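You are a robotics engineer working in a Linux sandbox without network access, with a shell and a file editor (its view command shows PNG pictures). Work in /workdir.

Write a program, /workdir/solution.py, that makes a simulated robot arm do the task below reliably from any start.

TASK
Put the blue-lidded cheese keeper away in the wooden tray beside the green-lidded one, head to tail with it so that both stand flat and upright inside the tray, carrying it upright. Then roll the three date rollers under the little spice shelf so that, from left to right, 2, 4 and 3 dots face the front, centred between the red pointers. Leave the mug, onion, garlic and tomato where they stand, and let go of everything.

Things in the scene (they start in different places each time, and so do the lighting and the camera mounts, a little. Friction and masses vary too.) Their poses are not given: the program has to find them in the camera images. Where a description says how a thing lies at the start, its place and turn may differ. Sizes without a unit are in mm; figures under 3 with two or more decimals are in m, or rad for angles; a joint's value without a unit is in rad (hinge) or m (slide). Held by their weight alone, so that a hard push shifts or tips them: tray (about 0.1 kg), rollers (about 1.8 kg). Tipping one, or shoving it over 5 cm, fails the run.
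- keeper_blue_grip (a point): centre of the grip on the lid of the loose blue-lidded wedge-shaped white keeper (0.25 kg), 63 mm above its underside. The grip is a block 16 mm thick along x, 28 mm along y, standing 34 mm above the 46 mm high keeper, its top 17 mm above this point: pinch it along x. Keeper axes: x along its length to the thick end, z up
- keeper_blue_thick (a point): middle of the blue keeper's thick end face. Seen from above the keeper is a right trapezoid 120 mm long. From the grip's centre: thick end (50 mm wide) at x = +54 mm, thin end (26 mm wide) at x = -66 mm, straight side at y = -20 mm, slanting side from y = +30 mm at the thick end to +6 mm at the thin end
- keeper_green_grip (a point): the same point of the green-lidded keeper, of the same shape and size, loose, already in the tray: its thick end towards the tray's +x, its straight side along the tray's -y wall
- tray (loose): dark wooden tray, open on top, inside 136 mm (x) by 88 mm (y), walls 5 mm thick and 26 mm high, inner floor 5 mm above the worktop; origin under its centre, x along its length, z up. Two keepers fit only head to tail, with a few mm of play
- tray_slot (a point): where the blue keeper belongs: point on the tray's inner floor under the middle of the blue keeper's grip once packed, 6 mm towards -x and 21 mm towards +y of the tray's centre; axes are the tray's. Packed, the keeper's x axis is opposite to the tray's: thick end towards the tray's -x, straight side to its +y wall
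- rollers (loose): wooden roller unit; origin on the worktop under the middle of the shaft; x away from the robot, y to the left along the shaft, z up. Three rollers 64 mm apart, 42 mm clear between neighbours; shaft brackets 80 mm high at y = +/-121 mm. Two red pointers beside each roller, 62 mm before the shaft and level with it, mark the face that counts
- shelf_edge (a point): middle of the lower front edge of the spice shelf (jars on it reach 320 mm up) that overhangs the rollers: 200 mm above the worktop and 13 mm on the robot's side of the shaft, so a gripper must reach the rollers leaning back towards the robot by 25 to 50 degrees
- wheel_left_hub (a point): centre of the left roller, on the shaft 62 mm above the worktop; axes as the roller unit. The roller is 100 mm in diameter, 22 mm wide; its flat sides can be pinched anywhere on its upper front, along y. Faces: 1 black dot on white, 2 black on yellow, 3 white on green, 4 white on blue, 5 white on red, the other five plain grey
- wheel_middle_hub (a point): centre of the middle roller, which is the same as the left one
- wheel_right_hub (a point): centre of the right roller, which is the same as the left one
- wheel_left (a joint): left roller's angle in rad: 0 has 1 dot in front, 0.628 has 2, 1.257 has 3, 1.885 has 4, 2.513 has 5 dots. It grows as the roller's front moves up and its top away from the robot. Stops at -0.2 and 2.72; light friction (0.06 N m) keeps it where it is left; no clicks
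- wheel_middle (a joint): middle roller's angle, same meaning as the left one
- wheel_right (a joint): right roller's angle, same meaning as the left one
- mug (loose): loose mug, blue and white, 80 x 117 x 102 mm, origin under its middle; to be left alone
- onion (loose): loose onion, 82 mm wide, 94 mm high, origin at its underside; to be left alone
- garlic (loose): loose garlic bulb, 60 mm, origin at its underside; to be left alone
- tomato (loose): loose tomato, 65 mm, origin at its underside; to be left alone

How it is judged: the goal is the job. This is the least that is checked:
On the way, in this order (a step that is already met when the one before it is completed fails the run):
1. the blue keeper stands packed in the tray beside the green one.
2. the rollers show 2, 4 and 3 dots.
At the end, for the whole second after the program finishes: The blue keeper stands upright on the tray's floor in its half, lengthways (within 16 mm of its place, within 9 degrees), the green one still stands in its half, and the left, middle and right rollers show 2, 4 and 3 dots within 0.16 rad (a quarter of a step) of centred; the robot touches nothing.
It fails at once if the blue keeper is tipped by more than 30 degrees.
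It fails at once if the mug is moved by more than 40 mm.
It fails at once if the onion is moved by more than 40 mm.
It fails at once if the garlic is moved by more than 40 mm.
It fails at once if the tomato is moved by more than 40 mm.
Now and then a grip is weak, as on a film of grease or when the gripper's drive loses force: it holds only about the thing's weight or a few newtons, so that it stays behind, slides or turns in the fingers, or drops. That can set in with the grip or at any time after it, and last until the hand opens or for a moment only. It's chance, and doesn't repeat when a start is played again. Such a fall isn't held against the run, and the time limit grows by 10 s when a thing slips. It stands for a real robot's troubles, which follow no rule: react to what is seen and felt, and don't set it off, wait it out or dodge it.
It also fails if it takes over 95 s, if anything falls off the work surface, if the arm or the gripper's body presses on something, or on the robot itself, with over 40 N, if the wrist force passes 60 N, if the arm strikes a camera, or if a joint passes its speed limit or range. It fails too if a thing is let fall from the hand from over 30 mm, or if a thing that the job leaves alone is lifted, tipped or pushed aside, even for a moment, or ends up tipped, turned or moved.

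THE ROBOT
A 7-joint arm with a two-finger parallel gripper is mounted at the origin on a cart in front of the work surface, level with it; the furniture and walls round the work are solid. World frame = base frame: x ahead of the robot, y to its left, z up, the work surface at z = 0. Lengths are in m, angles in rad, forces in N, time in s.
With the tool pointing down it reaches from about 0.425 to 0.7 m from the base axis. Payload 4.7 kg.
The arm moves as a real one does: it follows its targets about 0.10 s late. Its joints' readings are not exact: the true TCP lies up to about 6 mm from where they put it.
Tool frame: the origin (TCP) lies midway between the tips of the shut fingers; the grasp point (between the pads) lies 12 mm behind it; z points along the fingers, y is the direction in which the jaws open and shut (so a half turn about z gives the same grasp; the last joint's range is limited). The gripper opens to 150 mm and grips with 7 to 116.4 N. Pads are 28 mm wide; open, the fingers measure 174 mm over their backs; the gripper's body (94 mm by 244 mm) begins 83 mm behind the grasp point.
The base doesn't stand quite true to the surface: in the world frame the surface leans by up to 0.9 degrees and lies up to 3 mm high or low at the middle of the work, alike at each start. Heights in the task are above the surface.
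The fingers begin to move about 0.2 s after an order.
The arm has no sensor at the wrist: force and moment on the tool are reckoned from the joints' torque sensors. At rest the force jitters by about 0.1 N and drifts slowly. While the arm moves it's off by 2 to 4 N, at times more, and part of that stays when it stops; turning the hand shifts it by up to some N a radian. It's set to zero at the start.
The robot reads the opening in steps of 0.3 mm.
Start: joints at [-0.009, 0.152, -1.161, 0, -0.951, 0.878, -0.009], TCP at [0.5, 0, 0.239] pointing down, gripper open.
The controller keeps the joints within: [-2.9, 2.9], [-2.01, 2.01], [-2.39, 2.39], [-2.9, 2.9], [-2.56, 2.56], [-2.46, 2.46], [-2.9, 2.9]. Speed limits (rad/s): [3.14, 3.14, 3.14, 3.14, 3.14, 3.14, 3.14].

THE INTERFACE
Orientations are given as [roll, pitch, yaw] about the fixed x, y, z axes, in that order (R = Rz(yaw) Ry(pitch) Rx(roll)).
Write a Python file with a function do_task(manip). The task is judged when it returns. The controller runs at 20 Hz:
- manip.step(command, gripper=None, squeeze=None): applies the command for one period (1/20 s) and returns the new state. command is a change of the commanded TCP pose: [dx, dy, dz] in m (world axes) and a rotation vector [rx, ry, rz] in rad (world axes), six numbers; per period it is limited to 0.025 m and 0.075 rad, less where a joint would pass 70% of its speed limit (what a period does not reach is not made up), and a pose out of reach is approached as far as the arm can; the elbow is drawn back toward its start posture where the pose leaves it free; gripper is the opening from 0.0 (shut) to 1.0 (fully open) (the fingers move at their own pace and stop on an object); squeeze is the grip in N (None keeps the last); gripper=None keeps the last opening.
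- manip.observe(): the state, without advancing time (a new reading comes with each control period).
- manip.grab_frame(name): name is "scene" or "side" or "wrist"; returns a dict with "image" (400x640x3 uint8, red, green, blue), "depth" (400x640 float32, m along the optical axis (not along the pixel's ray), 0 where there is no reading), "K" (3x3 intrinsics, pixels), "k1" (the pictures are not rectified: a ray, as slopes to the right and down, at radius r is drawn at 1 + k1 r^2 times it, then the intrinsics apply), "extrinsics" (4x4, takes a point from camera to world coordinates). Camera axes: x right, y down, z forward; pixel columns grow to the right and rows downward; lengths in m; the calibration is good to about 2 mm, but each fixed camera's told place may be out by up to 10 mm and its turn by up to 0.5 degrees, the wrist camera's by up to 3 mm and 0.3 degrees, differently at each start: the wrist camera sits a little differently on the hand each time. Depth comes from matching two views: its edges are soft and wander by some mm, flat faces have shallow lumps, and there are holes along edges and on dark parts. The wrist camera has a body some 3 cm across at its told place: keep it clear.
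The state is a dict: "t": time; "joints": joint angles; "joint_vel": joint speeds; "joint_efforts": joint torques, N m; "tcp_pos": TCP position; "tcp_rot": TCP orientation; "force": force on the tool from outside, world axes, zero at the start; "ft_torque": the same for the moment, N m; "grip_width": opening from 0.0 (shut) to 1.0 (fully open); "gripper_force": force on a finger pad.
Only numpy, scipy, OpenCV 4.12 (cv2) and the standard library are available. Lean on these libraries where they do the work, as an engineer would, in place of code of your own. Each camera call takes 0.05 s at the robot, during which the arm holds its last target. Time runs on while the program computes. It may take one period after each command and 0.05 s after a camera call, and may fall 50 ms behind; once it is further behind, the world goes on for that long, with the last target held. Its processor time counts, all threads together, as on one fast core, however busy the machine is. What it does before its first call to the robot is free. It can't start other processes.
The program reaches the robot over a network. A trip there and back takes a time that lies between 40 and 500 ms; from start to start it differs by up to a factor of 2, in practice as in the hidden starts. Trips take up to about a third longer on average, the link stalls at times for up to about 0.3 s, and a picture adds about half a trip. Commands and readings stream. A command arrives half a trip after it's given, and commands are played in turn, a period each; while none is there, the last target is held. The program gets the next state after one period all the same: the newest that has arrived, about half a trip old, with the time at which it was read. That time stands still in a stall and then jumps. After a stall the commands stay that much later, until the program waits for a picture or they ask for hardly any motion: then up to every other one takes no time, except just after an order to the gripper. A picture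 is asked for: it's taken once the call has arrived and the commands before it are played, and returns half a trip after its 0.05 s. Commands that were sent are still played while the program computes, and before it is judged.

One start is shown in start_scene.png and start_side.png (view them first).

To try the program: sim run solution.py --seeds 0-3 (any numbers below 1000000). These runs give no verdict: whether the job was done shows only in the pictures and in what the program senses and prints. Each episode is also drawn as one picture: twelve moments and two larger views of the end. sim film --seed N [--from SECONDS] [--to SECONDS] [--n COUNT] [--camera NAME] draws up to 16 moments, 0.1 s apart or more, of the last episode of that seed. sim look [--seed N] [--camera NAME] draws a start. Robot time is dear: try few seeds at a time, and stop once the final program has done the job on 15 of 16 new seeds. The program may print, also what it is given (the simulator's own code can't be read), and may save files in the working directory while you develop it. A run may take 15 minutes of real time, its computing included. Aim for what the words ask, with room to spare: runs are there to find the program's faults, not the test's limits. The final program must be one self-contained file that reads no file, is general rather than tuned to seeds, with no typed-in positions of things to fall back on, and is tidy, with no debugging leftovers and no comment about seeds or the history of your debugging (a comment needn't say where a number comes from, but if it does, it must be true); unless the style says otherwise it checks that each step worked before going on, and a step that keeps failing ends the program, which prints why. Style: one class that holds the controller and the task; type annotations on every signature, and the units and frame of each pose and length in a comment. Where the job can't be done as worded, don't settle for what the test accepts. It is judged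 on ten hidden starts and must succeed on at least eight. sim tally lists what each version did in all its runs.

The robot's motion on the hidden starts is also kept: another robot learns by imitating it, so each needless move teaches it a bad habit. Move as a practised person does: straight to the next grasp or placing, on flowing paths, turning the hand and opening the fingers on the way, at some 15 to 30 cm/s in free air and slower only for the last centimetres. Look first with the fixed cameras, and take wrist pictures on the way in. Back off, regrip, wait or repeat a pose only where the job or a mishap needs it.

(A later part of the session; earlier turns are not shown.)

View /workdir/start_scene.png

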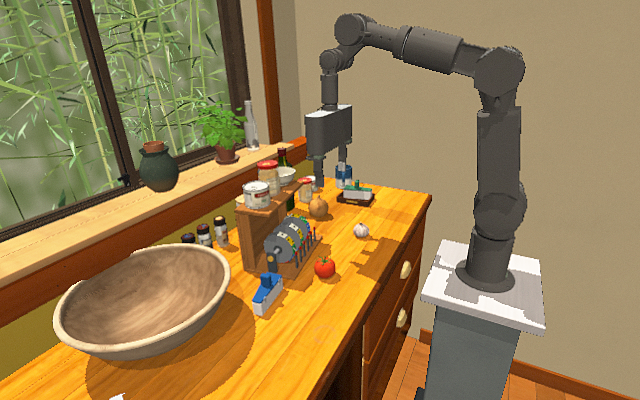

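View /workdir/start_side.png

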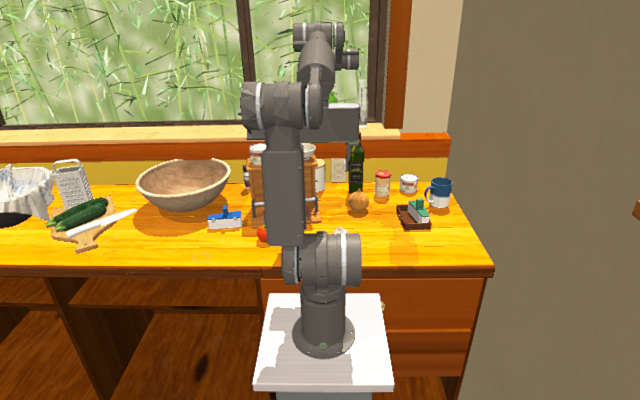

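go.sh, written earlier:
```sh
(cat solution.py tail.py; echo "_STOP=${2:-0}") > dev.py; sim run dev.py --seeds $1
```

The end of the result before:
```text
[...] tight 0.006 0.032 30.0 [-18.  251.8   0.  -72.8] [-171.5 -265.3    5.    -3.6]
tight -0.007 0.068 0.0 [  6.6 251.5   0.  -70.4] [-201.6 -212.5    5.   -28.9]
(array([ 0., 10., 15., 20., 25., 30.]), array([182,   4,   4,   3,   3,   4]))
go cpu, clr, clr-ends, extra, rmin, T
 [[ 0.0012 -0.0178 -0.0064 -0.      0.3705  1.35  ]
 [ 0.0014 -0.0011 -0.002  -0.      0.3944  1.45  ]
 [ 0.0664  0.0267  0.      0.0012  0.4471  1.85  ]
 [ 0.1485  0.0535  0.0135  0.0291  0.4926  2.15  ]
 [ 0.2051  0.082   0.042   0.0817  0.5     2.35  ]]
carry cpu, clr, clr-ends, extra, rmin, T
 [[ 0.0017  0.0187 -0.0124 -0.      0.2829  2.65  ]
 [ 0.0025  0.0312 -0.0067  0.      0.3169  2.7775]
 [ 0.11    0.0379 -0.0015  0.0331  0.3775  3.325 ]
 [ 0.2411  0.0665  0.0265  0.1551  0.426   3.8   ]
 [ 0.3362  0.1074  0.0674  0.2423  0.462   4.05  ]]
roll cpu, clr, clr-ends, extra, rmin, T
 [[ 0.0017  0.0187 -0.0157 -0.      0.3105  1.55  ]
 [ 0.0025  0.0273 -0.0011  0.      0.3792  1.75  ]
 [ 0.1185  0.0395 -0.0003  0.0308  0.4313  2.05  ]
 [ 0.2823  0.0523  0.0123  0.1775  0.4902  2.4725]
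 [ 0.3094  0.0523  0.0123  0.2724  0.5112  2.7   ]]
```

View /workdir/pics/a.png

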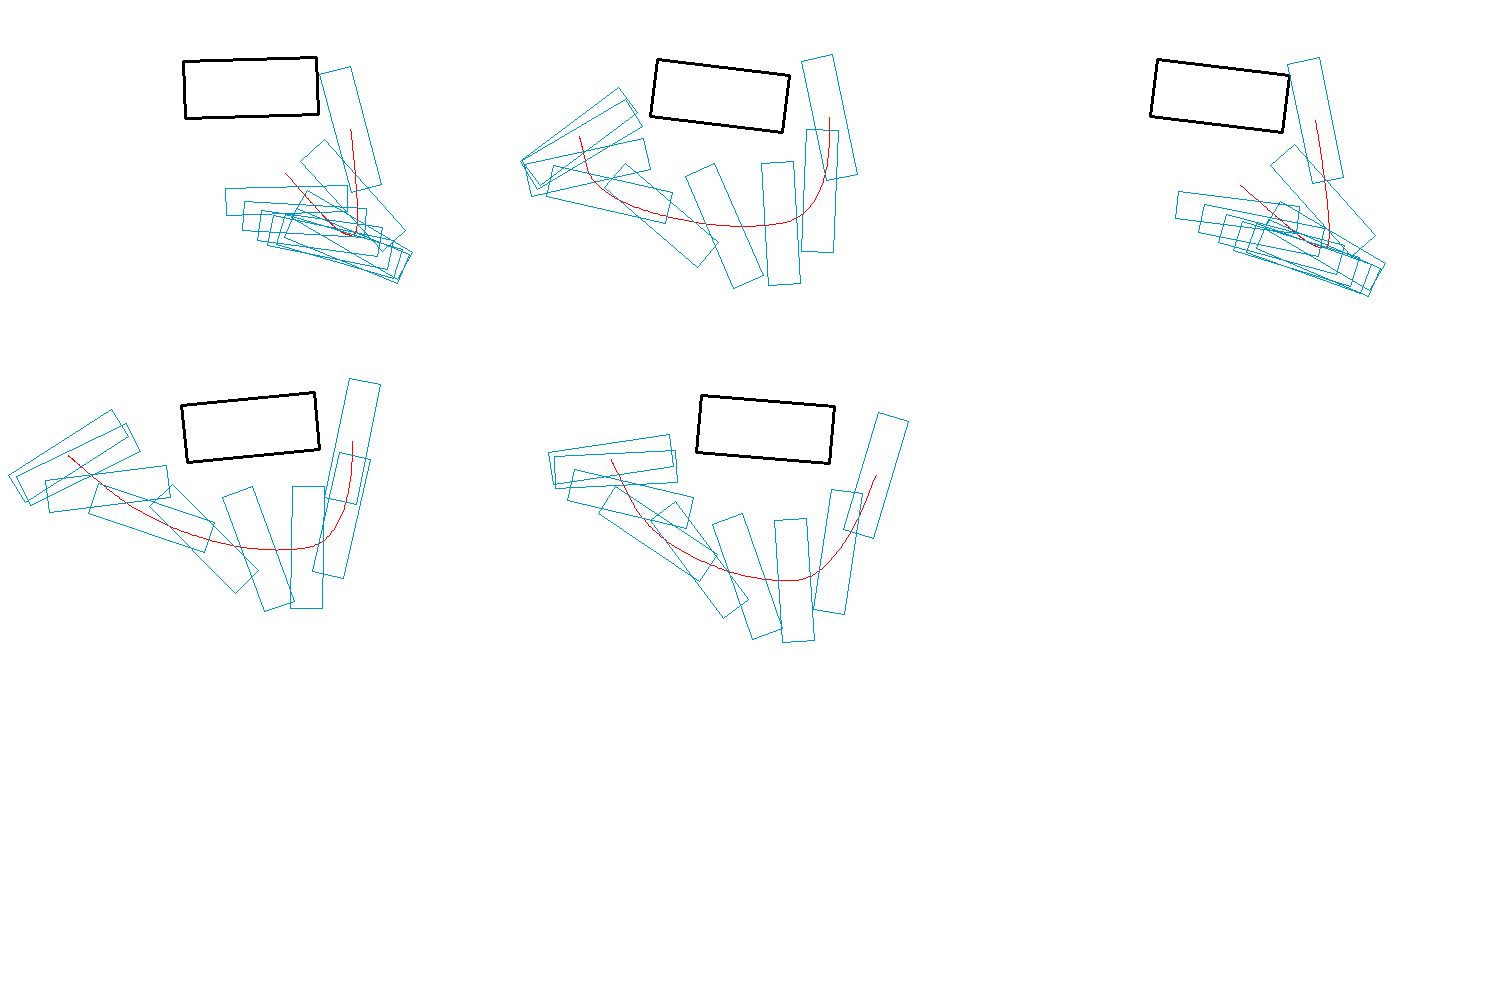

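```bash
cd /workdir && cat -n solution.py | sed -n 1,470p
```

```bash
cd /workdir && cat -n solution.py | sed -n 470,1000p; cat go.sh tail.py plan.py
```

```text
     1	"""Pack the blue cheese keeper into the tray, then set the date rollers to 2, 4 and 3.
     2	
     3	Lengths are in m, angles in rad, forces in N and times in s. A pose is a 4x4 matrix that takes
     4	points from a thing's own frame to the world frame, unless its comment names another frame.
     5	
     6	Things are found roughly with the fixed cameras, then exactly with the wrist camera, by fitting
     7	their known shapes to the outlines of their colours. The depth picture gives the worktop's plane.
     8	"""
     9	from itertools import product
    10	from typing import Any, Callable, Optional, Sequence
    11	
    12	import cv2
    13	import numpy as np
    14	from scipy.interpolate import BSpline
    15	from scipy.ndimage import uniform_filter1d
    16	from scipy.optimize import least_squares
    17	from scipy.spatial.transform import Rotation
    18	
    19	Array = np.ndarray
    20	View = dict[str, Any]  # a camera frame, with what Task.look adds to it
    21	
    22	
    23	def pose(x: float = 0.0, y: float = 0.0, z: float = 0.0,
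    24	         yaw: float = 0.0, pitch: float = 0.0, roll: float = 0.0) -> Array:
    25	    """Pose from a place (m) and the turn Rz(yaw) Ry(pitch) Rx(roll) (rad), in any one frame."""
    26	    matrix = np.eye(4)
    27	    matrix[:3, :3] = Rotation.from_euler("xyz", [roll, pitch, yaw]).as_matrix()
    28	    matrix[:3, 3] = x, y, z
    29	    return matrix
    30	
    31	
    32	def apply(transform: Array, points: Array) -> Array:
    33	    """Points (m) taken through a 4x4 transform."""
    34	    return points @ transform[:3, :3].T + transform[:3, 3]
    35	
    36	
    37	def box(x: Sequence[float], y: Sequence[float], z: Sequence[float]) -> Array:
    38	    """All points (m) with the given coordinates: a box's corners, if there are two of each."""
    39	    return np.array(list(product(x, y, z)))
    40	
    41	
    42	def close_to(first: Array, second: Array, distance: float, angle: float) -> bool:
    43	    """Whether two poses differ by less than a distance (m) and an angle (rad)."""
    44	    offset = inv(first) @ second
    45	    return bool(np.linalg.norm(offset[:3, 3]) < distance and Rotation.from_matrix(offset[:3, :3]).magnitude() < angle)
    46	
    47	
    48	def yaw_of(transform: Array) -> float:
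    49	    """Heading (rad) of a pose's x axis."""
    50	    return float(np.arctan2(transform[1, 0], transform[0, 0]))
    51	
    52	
    53	inv = np.linalg.inv
    54	
    55	# The robot.
    56	PERIOD = 0.05  # s
    57	STROKE = 0.150  # m, full opening of the jaws
    58	DOWN = pose(pitch=np.pi)  # tool pointing down, with the camera on the +x side
    59	START = pose(0.5, 0.0, 0.239) @ DOWN  # world: the controller's first TCP target
    60	TIP = pose(z=0.012)  # TCP in the frame of the grasp point
    61	SPEED, NEAR_SPEED, SLOW_SPEED = 0.28, 0.16, 0.045  # m/s: free air, close to things, last centimetres
    62	ACCELERATION, CORNERING = 0.6, 0.45  # m/s^2, along and across the path: more makes the arm swing
    63	TURN_LENGTH = 0.23  # m of path that one rad of turning counts as
    64	BRACKET_HOLES = np.array([[-0.0588, 0.008, -0.1169], [-0.0588, -0.008, -0.1169],  # m, tool frame
    65	                          [-0.0443, 0.008, -0.1234], [-0.0443, -0.008, -0.1234]])
    66	HAND = np.vstack([  # m, tool frame: points on the fingers, body, camera and wrist
    67	    box((-0.014, 0.014), (-0.04, 0.04), (0.0, -0.05)),
    68	    box((-0.032, 0.032), np.linspace(-0.122, 0.122, 9), (-0.095, -0.2)),
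    69	    box((-0.032, 0.0, 0.032), (-0.122, 0.122), (-0.13, -0.165)),
    70	    box((-0.063,), (-0.015, 0.015), (-0.114,)),
    71	    box((-0.098,), (-0.033, 0.0), (-0.186, -0.218)),
    72	    box((-0.04, 0.04), (-0.04, 0.04), (-0.26,))])
    73	WORKSPACE = np.array([[0.25, -0.6], [0.78, 0.6]])  # m, world: x and y limits of the search
    74	
    75	# Keepers (m, keeper frame: origin on the underside, below the middle of the grip).
    76	KEEPER_PLAN = np.array([[0.054, -0.020], [0.054, 0.030], [-0.066, 0.006], [-0.066, -0.020]])
    77	LID_TOP, LID_THICKNESS, GRIP_HEIGHT, GRIP_THICKNESS = 0.046, 0.005, 0.063, 0.016
    78	LID = np.array([[x, y, z] for x, y in KEEPER_PLAN for z in (LID_TOP - LID_THICKNESS, LID_TOP)])
    79	KEEPER_BODY = np.array([[x, y, z] for x, y in KEEPER_PLAN for z in (0.0, LID_TOP)])
    80	GRIP = box((-0.007, 0.007), (-0.013, 0.013), (LID_TOP, 0.079))  # less its rounded edges
    81	GRASP_LEANS = np.radians([0, 10, 15, 20, 25, 30])  # about the pinch, where the shelf is in the way
    82	GRASP_MARGIN = 0.03  # wanted between the hand and the shelf
    83	KEEPER_OPENING, KEEPER_SQUEEZE = 0.045, 20.0  # m, N
    84	BLOCKING_FORCE = 9.0  # N upwards, beyond the force reading's errors
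    85	CARRY_HEIGHT = 0.095  # m, the keeper's underside above the worktop
    86	
    87	# Tray (m, tray frame).
    88	TRAY = box((-0.073, 0.073), (-0.049, 0.049), (0.0, 0.026))
    89	TRAY_INSIDE = np.array([0.068, 0.044])  # half length and half width
    90	TRAY_FLOOR = 0.005
    91	GREEN_SLOT = pose(0.006, -0.021, TRAY_FLOOR)
    92	BLUE_SLOT = pose(-0.006, 0.021, TRAY_FLOOR, np.pi)
    93	
    94	# Rollers (m, frame of the roller unit), listed left, middle, right.
    95	ROLLER_NAMES = ("left", "middle", "right")
    96	ROLLER_Y = np.array([0.064, 0.0, -0.064])
    97	SHAFT_HEIGHT, ROLLER_RADIUS, ROLLER_WIDTH = 0.062, 0.050, 0.022
    98	FACE_STEP = np.pi / 5  # rad
    99	ROLLER_GOALS = FACE_STEP * (np.array([2, 4, 3]) - 1)  # rad
   100	FACE_COLOURS = ("yellow", "green", "blue", "red")  # the faces with 2, 3, 4 and 5 dots
   101	FACE = box((-0.0515, -0.0495), (-0.010, 0.010), (-0.0138, 0.0138))  # from the hub, when in front
   102	POINTERS = [box((-0.065, -0.059), (y - 0.0025, y + 0.0025), (0.058, 0.066))
   103	            for y in np.add.outer(ROLLER_Y, (-0.017, 0.017)).ravel()]
   104	UNIT_SECTION = np.vstack([  # the rollers' left sides and the back wall, cut above the shaft
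   105	    box(np.linspace(-0.04, 0.02, 15), ROLLER_Y + ROLLER_WIDTH / 2, (0.09,)),
   106	    box((0.084,), np.linspace(-0.1, 0.08, 30), (0.09,))])
   107	UNIT_BOXES = np.array([[[-0.015, -0.133, 0.2], [0.10, 0.133, 0.32]],  # round the shelf and its jars,
   108	                       [[0.055, -0.133, 0.0], [0.10, 0.133, 0.2]],  # its stand
   109	                       [[-0.066, -0.13, 0.0], [0.055, 0.13, 0.113]]])  # and the rollers
   110	SHELF_MARGIN = 0.04  # kept from them in passing
   111	ROUGH_YAW = 0.07  # rad by which the unit's yaw from the scene camera may be out
   112	LEAN = np.radians(42)  # of the hand towards the robot
   113	PINCH_RADIUS = 0.053  # grasp point from the shaft: only the pads' tips bite, and swivel easily
   114	ARC_LOWEST, ARC_LONGEST = np.radians(23), np.radians(62)  # a stroke's elevation, clear of pointers and shelf
   115	ARC_SLACK = 0.03  # rad of a stroke that is lost before the roller turns
   116	ARC_GAIN_UP, ARC_GAIN_DOWN = 1.06, 0.99  # rad of the roller for each further rad of a stroke
   117	ROLLER_OPENING, ROLLER_SQUEEZE, ROLLER_SPEED = 0.046, 7.0, 0.045  # m, N, m/s
   118	ROLLER_TOLERANCE = 0.09  # rad
   119	
   120	COLOURS = {  # OpenCV hue from, hue to, least saturation, least value
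   121	    "blue": (98, 145, 50, 30), "green": (35, 92, 36, 25),
   122	    "yellow": (16, 34, 90, 50), "red": (172, 4, 130, 45)}
   123	TRIES = 4
   124	
   125	
   126	# ---------------------------------------------------------------- pictures
   127	
   128	def slopes(view: View, pixels: Array) -> Array:
   129	    """Rays of pixels (column, row), as slopes to the right and down in the camera frame."""
   130	    drawn = (pixels - view["K"][:2, 2]) / np.diag(view["K"])[:2]
   131	    ray = drawn
   132	    for _ in range(4):
   133	        ray = drawn / (1 + view["k1"] * np.sum(ray * ray, axis=-1, keepdims=True))
   134	    return ray
   135	
   136	
   137	def project(view: View, points: Array) -> Array:
   138	    """Rays to world points (m), as slopes in the camera frame."""
   139	    local = apply(view["world_to_camera"], points)
   140	    return local[:, :2] / local[:, 2:]
   141	
   142	
   143	def to_pixels(view: View, points: Array) -> Array:
   144	    """The pixels (column, row) at which world points (m) are drawn."""
   145	    ray = project(view, points)
   146	    drawn = ray * (1 + view["k1"] * np.sum(ray * ray, axis=1, keepdims=True))
   147	    return np.round(drawn * np.diag(view["K"])[:2] + view["K"][:2, 2]).astype(np.int32)
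   148	
   149	
   150	def silhouette(view: View, points: Array) -> Array:
   151	    """Mask of the pixels covered by the convex hull of world points (m)."""
   152	    hull = cv2.convexHull(to_pixels(view, points))
   153	    return cv2.fillConvexPoly(np.zeros(view["depth"].shape, np.uint8), hull, 1) > 0
   154	
   155	
   156	def grow(mask: Array, pixels: int) -> Array:
   157	    """A mask widened all round."""
   158	    return cv2.dilate(mask.astype(np.uint8), np.ones((2 * pixels + 1,) * 2, np.uint8)) > 0
   159	
   160	
   161	def colour_mask(view: View, colour: str) -> Array:
   162	    """Mask of the pixels that have one of COLOURS."""
   163	    first, last, saturation, value = COLOURS[colour]
   164	    spans = [(first, last)] if first < last else [(first, 180), (0, last)]
   165	    return sum(cv2.inRange(view["hsv"], (a, saturation, value), (b, 255, 255)) for a, b in spans) > 0
   166	
   167	
   168	def convex_patches(mask: Array) -> Array:
   169	    """A mask with each of its patches filled out to a convex shape."""
   170	    contours = cv2.findContours(mask.astype(np.uint8), cv2.RETR_EXTERNAL, cv2.CHAIN_APPROX_SIMPLE)[0]
   171	    filled = np.zeros(mask.shape, np.uint8)
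   172	    for contour in contours:
   173	        cv2.fillConvexPoly(filled, cv2.convexHull(contour), 1)
   174	    return filled > 0
   175	
   176	
   177	def blobs(view: View, mask: Array, least: int) -> list[tuple[Array, Array]]:
   178	    """Patches of at least so many pixels: each one's outline pixels and world points (m)."""
   179	    found = []
   180	    for contour in cv2.findContours(mask.astype(np.uint8), cv2.RETR_EXTERNAL, cv2.CHAIN_APPROX_NONE)[0]:
   181	        if cv2.contourArea(contour) < least:
   182	            continue
   183	        u, v, width, height = cv2.boundingRect(contour)
   184	        window = np.s_[v:v + height, u:u + width]
   185	        inside = cv2.drawContours(np.zeros((height, width), np.uint8), [contour], 0, 1, -1, offset=(-u, -v))
   186	        points = view["points"][window][(inside > 0) & mask[window] & (view["depth"][window] > 0)]
   187	        if len(points) >= least / 2:
   188	            found.append((contour[:, 0], points))
   189	    return found
   190	
   191	
   192	def true_edges(view: View, outline: Array, hidden: Optional[Array] = None) -> Array:
   193	    """Rays of the outline pixels that don't just border the hand, the picture or `hidden`."""
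   194	    hidden = view["hidden"] if hidden is None else hidden | view["hidden"]
   195	    return slopes(view, outline[~hidden[outline[:, 1], outline[:, 0]]].astype(float))
   196	
   197	
   198	def in_workspace(points: Array) -> Array:
   199	    """Which world points (m) lie over the part of the worktop that is searched."""
   200	    return np.all((points[..., :2] > WORKSPACE[0]) & (points[..., :2] < WORKSPACE[1]), axis=-1)
   201	
   202	
   203	def robust_plane(points: Array) -> Array:
   204	    """Slope along x, slope along y and height (m) of the plane that most of the points (m) lie in."""
   205	    design = np.c_[points[:, :2], np.ones(len(points))].astype(float)
   206	    plane = np.array([0.0, 0.0, np.median(points[:, 2])])
   207	    for scale in (0.012, 0.006, 0.004, 0.003, 0.002, 0.002):  # m
   208	        weights = 1 / (1 + ((design @ plane - points[:, 2]) / scale) ** 2)
   209	        plane = np.linalg.lstsq(design * weights[:, None], points[:, 2] * weights, rcond=None)[0]
   210	    return plane
   211	
   212	
   213	def fit_worktop(points: Array) -> Array:
   214	    """Pose of the worktop, close to the world frame, from world points (m)."""
   215	    points = points[in_workspace(points) & (np.abs(points[:, 2]) < 0.035)]
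   216	    if len(points) < 100:
   217	        raise RuntimeError("the worktop is not in view")
   218	    slope_x, slope_y, height = robust_plane(points)
   219	    return pose(z=height, pitch=-np.arctan(slope_x), roll=np.arctan(slope_y))
   220	
   221	
   222	def stood_on(worktop: Array, thing: Array, base: float = 0.0) -> Array:
   223	    """A thing's pose, made to stand level and `base` (m) above the pose `worktop`."""
   224	    local = inv(worktop) @ thing
   225	    return worktop @ pose(local[0, 3], local[1, 3], base, yaw_of(local))
   226	
   227	
   228	def fit_outlines(view: View, groups: Sequence[tuple[Array, Sequence[int]]],
   229	                 model: Callable[[Array], Array], guess: Sequence[float],
   230	                 spread: Sequence[float]) -> tuple[Array, float]:
   231	    """Fit a model made of convex parts to outlines; give its parameters and the share that fits.
   232	
   233	    `model` turns parameters into world corners (m), shaped (parts, 8, 3). Each group holds the
   234	    rays of an outline and the parts that it surrounds. `spread` is how far `guess` may be out.
   235	    """
   236	    focal = view["K"][0, 0]
   237	    rays = np.vstack([outline for outline, _ in groups])
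   238	    if len(rays) < 12:
   239	        return np.array(guess), 0.0
   240	    # The last parameter is how many pixels the outlines lie inside the true edges.
   241	    guess, spread = np.append(guess, 0.6), np.append(spread, 0.1)
   242	
   243	    def corners(scaled: Array) -> Array:
   244	        return project(view, model((guess + scaled * spread)[:-1]).reshape(-1, 3))
   245	
   246	    def outside(ray: Array, start: Array, end: Array) -> Array:
   247	        edge, offset = end - start, ray - start
   248	        cross = offset[..., 0] * edge[..., 1] - offset[..., 1] * edge[..., 0]
   249	        return focal * cross / (np.linalg.norm(edge, axis=-1) + 1e-12)
   250	
   251	    def nearest_edges(seen: Array) -> Array:
   252	        matches = []
   253	        for outline, parts in groups:
   254	            best, match = np.full(len(outline), np.inf), np.zeros((len(outline), 2), int)
   255	            for part in parts:
   256	                hull = cv2.convexHull(seen[8 * part:8 * part + 8].astype(np.float32), returnPoints=False)
   257	                edges = 8 * part + np.c_[hull, np.roll(hull, -1)]
   258	                distances = outside(outline[:, None], seen[edges[:, 0]], seen[edges[:, 1]])
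   259	                nearer = distances.max(axis=1) < best
   260	                best[nearer] = distances.max(axis=1)[nearer]
   261	                match[nearer] = edges[distances.argmax(axis=1)][nearer]
   262	            matches.append(match)
   263	        return np.vstack(matches)
   264	
   265	    def misfit(scaled: Array, edges: Array) -> Array:
   266	        seen = corners(scaled)
   267	        return outside(rays, seen[edges[:, 0]], seen[edges[:, 1]]) + guess[-1] + scaled[-1] * spread[-1]
   268	
   269	    def residuals(scaled: Array, edges: Array, weights: Array) -> Array:
   270	        return np.append(weights * misfit(scaled, edges), scaled)
   271	
   272	    scaled = np.zeros(len(guess))
   273	    for scale in (12.0, 6.0, 3.0, 2.0, 1.2, 0.8, 0.8):  # pixels beyond which a point counts less
   274	        edges = nearest_edges(corners(scaled))
   275	        weights = 1 / np.hypot(1, misfit(scaled, edges) / scale)
   276	        scaled = least_squares(residuals, scaled, args=(edges, weights), max_nfev=2).x
   277	    share = np.mean(np.exp(-(misfit(scaled, nearest_edges(corners(scaled))) / 1.6) ** 2))
   278	    return (guess + scaled * spread)[:-1], float(share)
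   279	
   280	
   281	def camera_shift(view: View, camera: Array) -> Array:
   282	    """How far (m, tool frame) the wrist camera sits from its told pose `camera` (tool frame).
   283	
   284	    The four holes in the bracket on the hand serve as marks. Zero if they can't be made out.
   285	    """
   286	    grey = cv2.cvtColor(view["image"], cv2.COLOR_RGB2GRAY)
   287	    dark = grey < 0.5 * cv2.morphologyEx(grey, cv2.MORPH_CLOSE, np.ones((13, 13), np.uint8))
   288	    _, _, stats, centres = cv2.connectedComponentsWithStats(dark.astype(np.uint8))
   289	    round_spots = (stats[:, 4] > 15) & (stats[:, 2:4].max(axis=1) < 11) & (stats[:, 2:4].min(axis=1) > 3)
   290	    spots = slopes(view, centres[round_spots])
   291	
   292	    def gaps(shift: Array) -> Array:
   293	        local = apply(inv(camera), BRACKET_HOLES - shift)
   294	        offsets = spots[None] - (local[:, :2] / local[:, 2:])[:, None]
   295	        return offsets[np.arange(4), np.linalg.norm(offsets, axis=2).argmin(axis=1)].ravel() * view["K"][0, 0]
   296	
   297	    if len(spots) >= 4:
   298	        fit = least_squares(gaps, np.zeros(3), x_scale=0.001)
   299	        if np.abs(fit.fun).max() < 1.0 and np.abs(fit.x).max() < 0.005:
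   300	            return fit.x
   301	    return np.zeros(3)
   302	
   303	
   304	# ---------------------------------------------------------------- things
   305	
   306	def lid_plane(view: View, outline: Array, level: Array) -> Array:
   307	    """The frame `level`, tilted and raised to fit a lid's depth if the keeper isn't standing on it."""
   308	    inside = cv2.drawContours(np.zeros(view["depth"].shape, np.uint8), [outline], 0, 1, -1) > 0
   309	    lid = apply(inv(level), view["points"][~grow(~inside, 3) & ~view["hidden"] & (view["depth"] > 0)])[::3]
   310	    if len(lid) < 100 or np.mean(np.abs(lid[:, 2] - LID_TOP) < 0.004) > 0.6:
   311	        return level
   312	    middle = np.median(lid, axis=0)
   313	    slope_x, slope_y, rise = robust_plane(lid - middle)
   314	    return level @ pose(*middle[:2], middle[2] + rise, 0.0, -np.arctan(slope_x), np.arctan(slope_y)) \
   315	        @ pose(-middle[0], -middle[1], -LID_TOP)
   316	
   317	
   318	def fit_keeper(view: View, outline: Array, points: Array, base: float) -> tuple[Array, float]:
   319	    """Pose of the keeper whose lid a patch might be, and the share of the outline that agrees."""
   320	    level = view["worktop"] @ pose(z=base)
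   321	    rays = true_edges(view, outline)
   322	    if "tcp" in view:
   323	        level = lid_plane(view, outline, level)
   324	    points = apply(inv(level), points)
   325	    middle = np.median(points, axis=0)
   326	    plan = points[:, :2] - middle[:2]
   327	    axis = np.linalg.eigh(plan.T @ plan)[1][:, 1]
   328	    length = np.ptp(np.percentile(plan @ axis, (2, 98)))
   329	    if not 0.07 < length < 0.16 or abs(middle[2] - LID_TOP) > 0.02 or len(rays) < 0.6 * len(outline):
   330	        return level, 0.0
   331	    fits = [fit_outlines(view, [(rays, (0, 1))], lambda p: apply(level @ pose(*p), np.array([LID, GRIP])),
   332	                         [middle[0], middle[1], 0.0, np.arctan2(y, x)], [0.03, 0.03, 0.0003, 0.5])
   333	            for x, y in (axis, -axis)]
   334	    fitted, share = max(fits, key=lambda fit: fit[1])
   335	    return level @ pose(*fitted), share
   336	
   337	
   338	def find_keeper(view: View, colour: str, base: float, near: Optional[Array] = None) -> Optional[Array]:
   339	    """Pose of the keeper with that lid, expected to stand `base` (m) above the worktop, or None.
   340	
   341	    Only lids within 0.12 m of the pose `near` count, if it is given. The wrist camera also
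   342	    measures a keeper that stands higher, or aslant.
   343	    """
   344	    mask = colour_mask(view, colour)
   345	    for _ in range(2):
   346	        fits = []
   347	        for outline, points in blobs(view, mask, 40):
   348	            middle = np.median(points, axis=0)
   349	            if in_workspace(middle) and 0.02 < apply(inv(view["worktop"]), middle)[2] < 0.115 \
   350	                    and (near is None or np.linalg.norm(middle[:2] - near[:2, 3]) < 0.12):
   351	                fits.append(fit_keeper(view, outline, points, base))
   352	        keeper, share = max(fits, key=lambda fit: fit[1], default=(None, 0.0))
   353	        if share > 0.72:
   354	            return keeper
   355	        # Glare can wash the colour out of part of a lid: bridge such gaps, and try once more.
   356	        low = np.abs(view["points"][..., 2] - base - LID_TOP) < 0.02
   357	        mask = convex_patches(~grow(~grow(mask & low, 12), 12)) if "tcp" in view else convex_patches(mask)
   358	    return None
   359	
   360	
   361	def first_keeper(views: Sequence[View], colour: str, base: float) -> Optional[Array]:
   362	    """Pose of a keeper `base` (m) above the worktop, from the first view that shows it, or None."""
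   363	    found = (find_keeper(view, colour, base) for view in views)
   364	    return next((keeper for keeper in found if keeper is not None), None)
   365	
   366	
   367	def find_held_keeper(view: View, gripped: Array) -> Array:
   368	    """Pose of the held blue keeper in the tool frame; `gripped` (the same) if its lid can't be made out."""
   369	    expected = view["tcp"] @ gripped
   370	    patches = [(outline, points) for outline, points in blobs(view, colour_mask(view, "blue"), 30)
   371	               if np.all(np.abs(np.median(apply(inv(expected), points), axis=0) - (0, 0, 0.035))
   372	                         < (0.075, 0.05, 0.035))]
   373	    # The jaws fix its place along x. It can sink in them, and swivel about x: depth shows both.
   374	    inner = ~grow(~colour_mask(view, "blue"), 4) & ~view["hidden"] & (view["depth"] > 0)
   375	    lid = apply(inv(expected), view["points"][inner])
   376	    lid = lid[np.all(np.abs(lid - (0, 0, 0.035)) < (0.075, 0.05, 0.035), axis=1) & (np.abs(lid[:, 0]) > 0.025)]
   377	    if not patches or len(lid) < 50:
   378	        return gripped
   379	    lid[:, 0] = 0.0
   380	    _, slope, height = robust_plane(lid)
   381	
   382	    def held(p: Array) -> Array:
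   383	        return pose(p[0], p[1], height + slope * p[1], p[2], roll=np.arctan(slope)) @ pose(z=-LID_TOP)
   384	
   385	    fitted, share = fit_outlines(
   386	        view, [(true_edges(view, np.vstack([outline for outline, _ in patches])), (0, 1))],
   387	        lambda p: apply(expected @ held(p), np.array([LID, GRIP])), [0.0, 0.0, 0.0], [0.0003, 0.01, 0.002])
   388	    return gripped @ held(fitted) if share > 0.5 else gripped
   389	
   390	
   391	def find_tray(view: View, green: Array, blue: Array) -> Array:
   392	    """Pose of the tray, given those of the keepers: from the green one's alone if its outline fails."""
   393	    guess = green @ inv(GREEN_SLOT)
   394	    keepers = np.any([silhouette(view, apply(keeper, part))
   395	                      for keeper in (green, blue) for part in (KEEPER_BODY, GRIP)], axis=0)
   396	    shape = silhouette(view, apply(guess, TRAY))
   397	    around, core = grow(shape, 9), ~grow(~shape, 9)
   398	    # The worktop is yellower than the tray, in light and in shadow.
   399	    image = cv2.blur(view["image"], (3, 3)).astype(np.float32)
   400	    yellow = (image[..., 1] - image[..., 2]) / (image[..., 1] + image[..., 2] + 1)
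   401	    free = ~view["hidden"] & ~grow(keepers, 2)
   402	    inner, outer = yellow[shape & free], yellow[around & ~shape & free]
   403	    if min(len(inner), len(outer)) < 50:
   404	        return guess
   405	    mask = around & ((yellow < (np.median(inner) + np.median(outer)) / 2) | core | ~free)
   406	    outline = max((outline for outline, _ in blobs(view, mask, 40)), key=len)
   407	    fitted, share = fit_outlines(
   408	        view, [(true_edges(view, outline, grow(~free | ~around, 1)), (0,))],
   409	        lambda p: apply(guess @ pose(p[0], p[1], 0.0, p[2]), TRAY[None]), [0.0, 0.0, 0.0], [0.005, 0.003, 0.03])
   410	    return guess @ pose(fitted[0], fitted[1], 0.0, fitted[2]) if share > 0.5 else guess
   411	
   412	
   413	def free_slot(tray: Array, green: Array) -> Array:
   414	    """Pose of the packed blue keeper: midway between the tray's wall and the green keeper."""
   415	    local = inv(tray) @ green
   416	    slant = apply(local, KEEPER_BODY[[2, 4]])
   417	    turn = yaw_of(local) / 2
   418	    blue = pose(BLUE_SLOT[0, 3], 0.0, TRAY_FLOOR, np.pi + turn)
   419	    corners = apply(blue, KEEPER_BODY[::2])
   420	    highest = TRAY_INSIDE[1] - corners[:, 1].max()
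   421	    lowest = np.max(np.polyval(np.polyfit(slant[:, 0], slant[:, 1], 1), corners[:, 0]) - corners[:, 1])
   422	    return tray @ pose(y=(lowest + highest) / 2) @ blue
   423	
   424	
   425	def find_unit(view: View) -> Optional[Array]:
   426	    """Rough pose of the roller unit, or None: matches UNIT_SECTION to the scene camera's depth."""
   427	    points = apply(inv(view["worktop"]), view["points"][np.abs(view["points"][..., 2] - 0.09) < 0.05])
   428	    plan = points[in_workspace(points) & (np.abs(points[:, 2] - 0.09) < 0.022), :2]
   429	    cell, reach = 0.003, 45  # m, cells
   430	    grid = np.ones(np.ceil(np.ptp(WORKSPACE, axis=0) / cell).astype(int) + 1, np.uint8)
   431	    grid[tuple(np.round((plan - WORKSPACE[0]) / cell).astype(int).T)] = 0
   432	    nearness = np.exp(-0.5 * (cv2.distanceTransform(grid, cv2.DIST_L2, 3) / 1.2) ** 2)
   433	    best, best_score = None, 0.7
   434	    for yaw in np.radians(np.arange(-40, 41, 2)):
   435	        kernel = np.zeros((2 * reach + 1,) * 2, np.float32)
   436	        kernel[tuple(np.round(apply(pose(yaw=yaw), UNIT_SECTION)[:, :2] / cell + reach).astype(int).T)] = 1
   437	        scores = cv2.filter2D(nearness, -1, kernel / kernel.sum(), borderType=cv2.BORDER_CONSTANT)
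   438	        _, score, _, (column, row) = cv2.minMaxLoc(scores)
   439	        if score > best_score:
   440	            best, best_score = view["worktop"] @ pose(*(WORKSPACE[0] + cell * np.array([row, column])), 0.0, yaw), score
   441	    return best
   442	
   443	
   444	def on_faces(points: Array, angles: Array) -> Array:
   445	    """Points (m) of a front face, put on each coloured face, in the unit's frame.
   446	
   447	    `angles` (rad) is shaped (..., roller); the result is shaped (..., roller, face, point, 3).
   448	    """
   449	    turns = angles[..., None] - FACE_STEP * np.arange(1, 5)
   450	    rotations = Rotation.from_euler("y", -turns.ravel()).as_matrix().reshape(*turns.shape, 3, 3)
   451	    return points @ rotations + box((0.0,), ROLLER_Y, (SHAFT_HEIGHT,))[:, None, None]
   452	
   453	
   454	def rough_angles(view: View, unit: Array, masks: Array) -> Array:
   455	    """For each roller the angle (rad) that best explains the faces' colour masks; NaN if none does."""
   456	    angles = np.arange(-0.2, 2.73, 0.04)
   457	    probes = on_faces(box((FACE[0, 0],), (-0.005, 0.005), np.linspace(-0.012, 0.012, 7)), np.tile(angles, (3, 1)).T)
   458	    sight = apply(inv(unit), view["extrinsics"][:3, 3]) - probes
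   459	    outward = (probes.mean(axis=3, keepdims=True) - (0.0, 0.0, SHAFT_HEIGHT)) * (1.0, 0.0, 1.0) / ROLLER_RADIUS
   460	    facing = np.clip(np.sum(sight * outward, axis=-1) / np.linalg.norm(sight, axis=-1), 0.0, 1.0)
   461	    pixels = np.clip(to_pixels(view, apply(unit, probes.reshape(-1, 3))), 0, np.subtract(masks.shape[:0:-1], 1))
   462	    u, v = pixels.T.reshape(2, *facing.shape)
   463	    votes = np.where(masks[np.arange(4)[:, None], v, u], 1.0, -0.7) * facing * ~view["hidden"][v, u]
   464	    scores = uniform_filter1d(votes.sum(axis=(2, 3)), 3, axis=0)
   465	    return np.where(scores.max(axis=0) > 2.0, angles[scores.argmax(axis=0)], np.nan)
   466	
   467	
   468	def read_rollers(view: View, unit: Array, turn_spread: float) -> tuple[Array, Array]:
   469	    """Pose of the roller unit, and the rollers' angles (rad; NaN where none is seen).
   470
```

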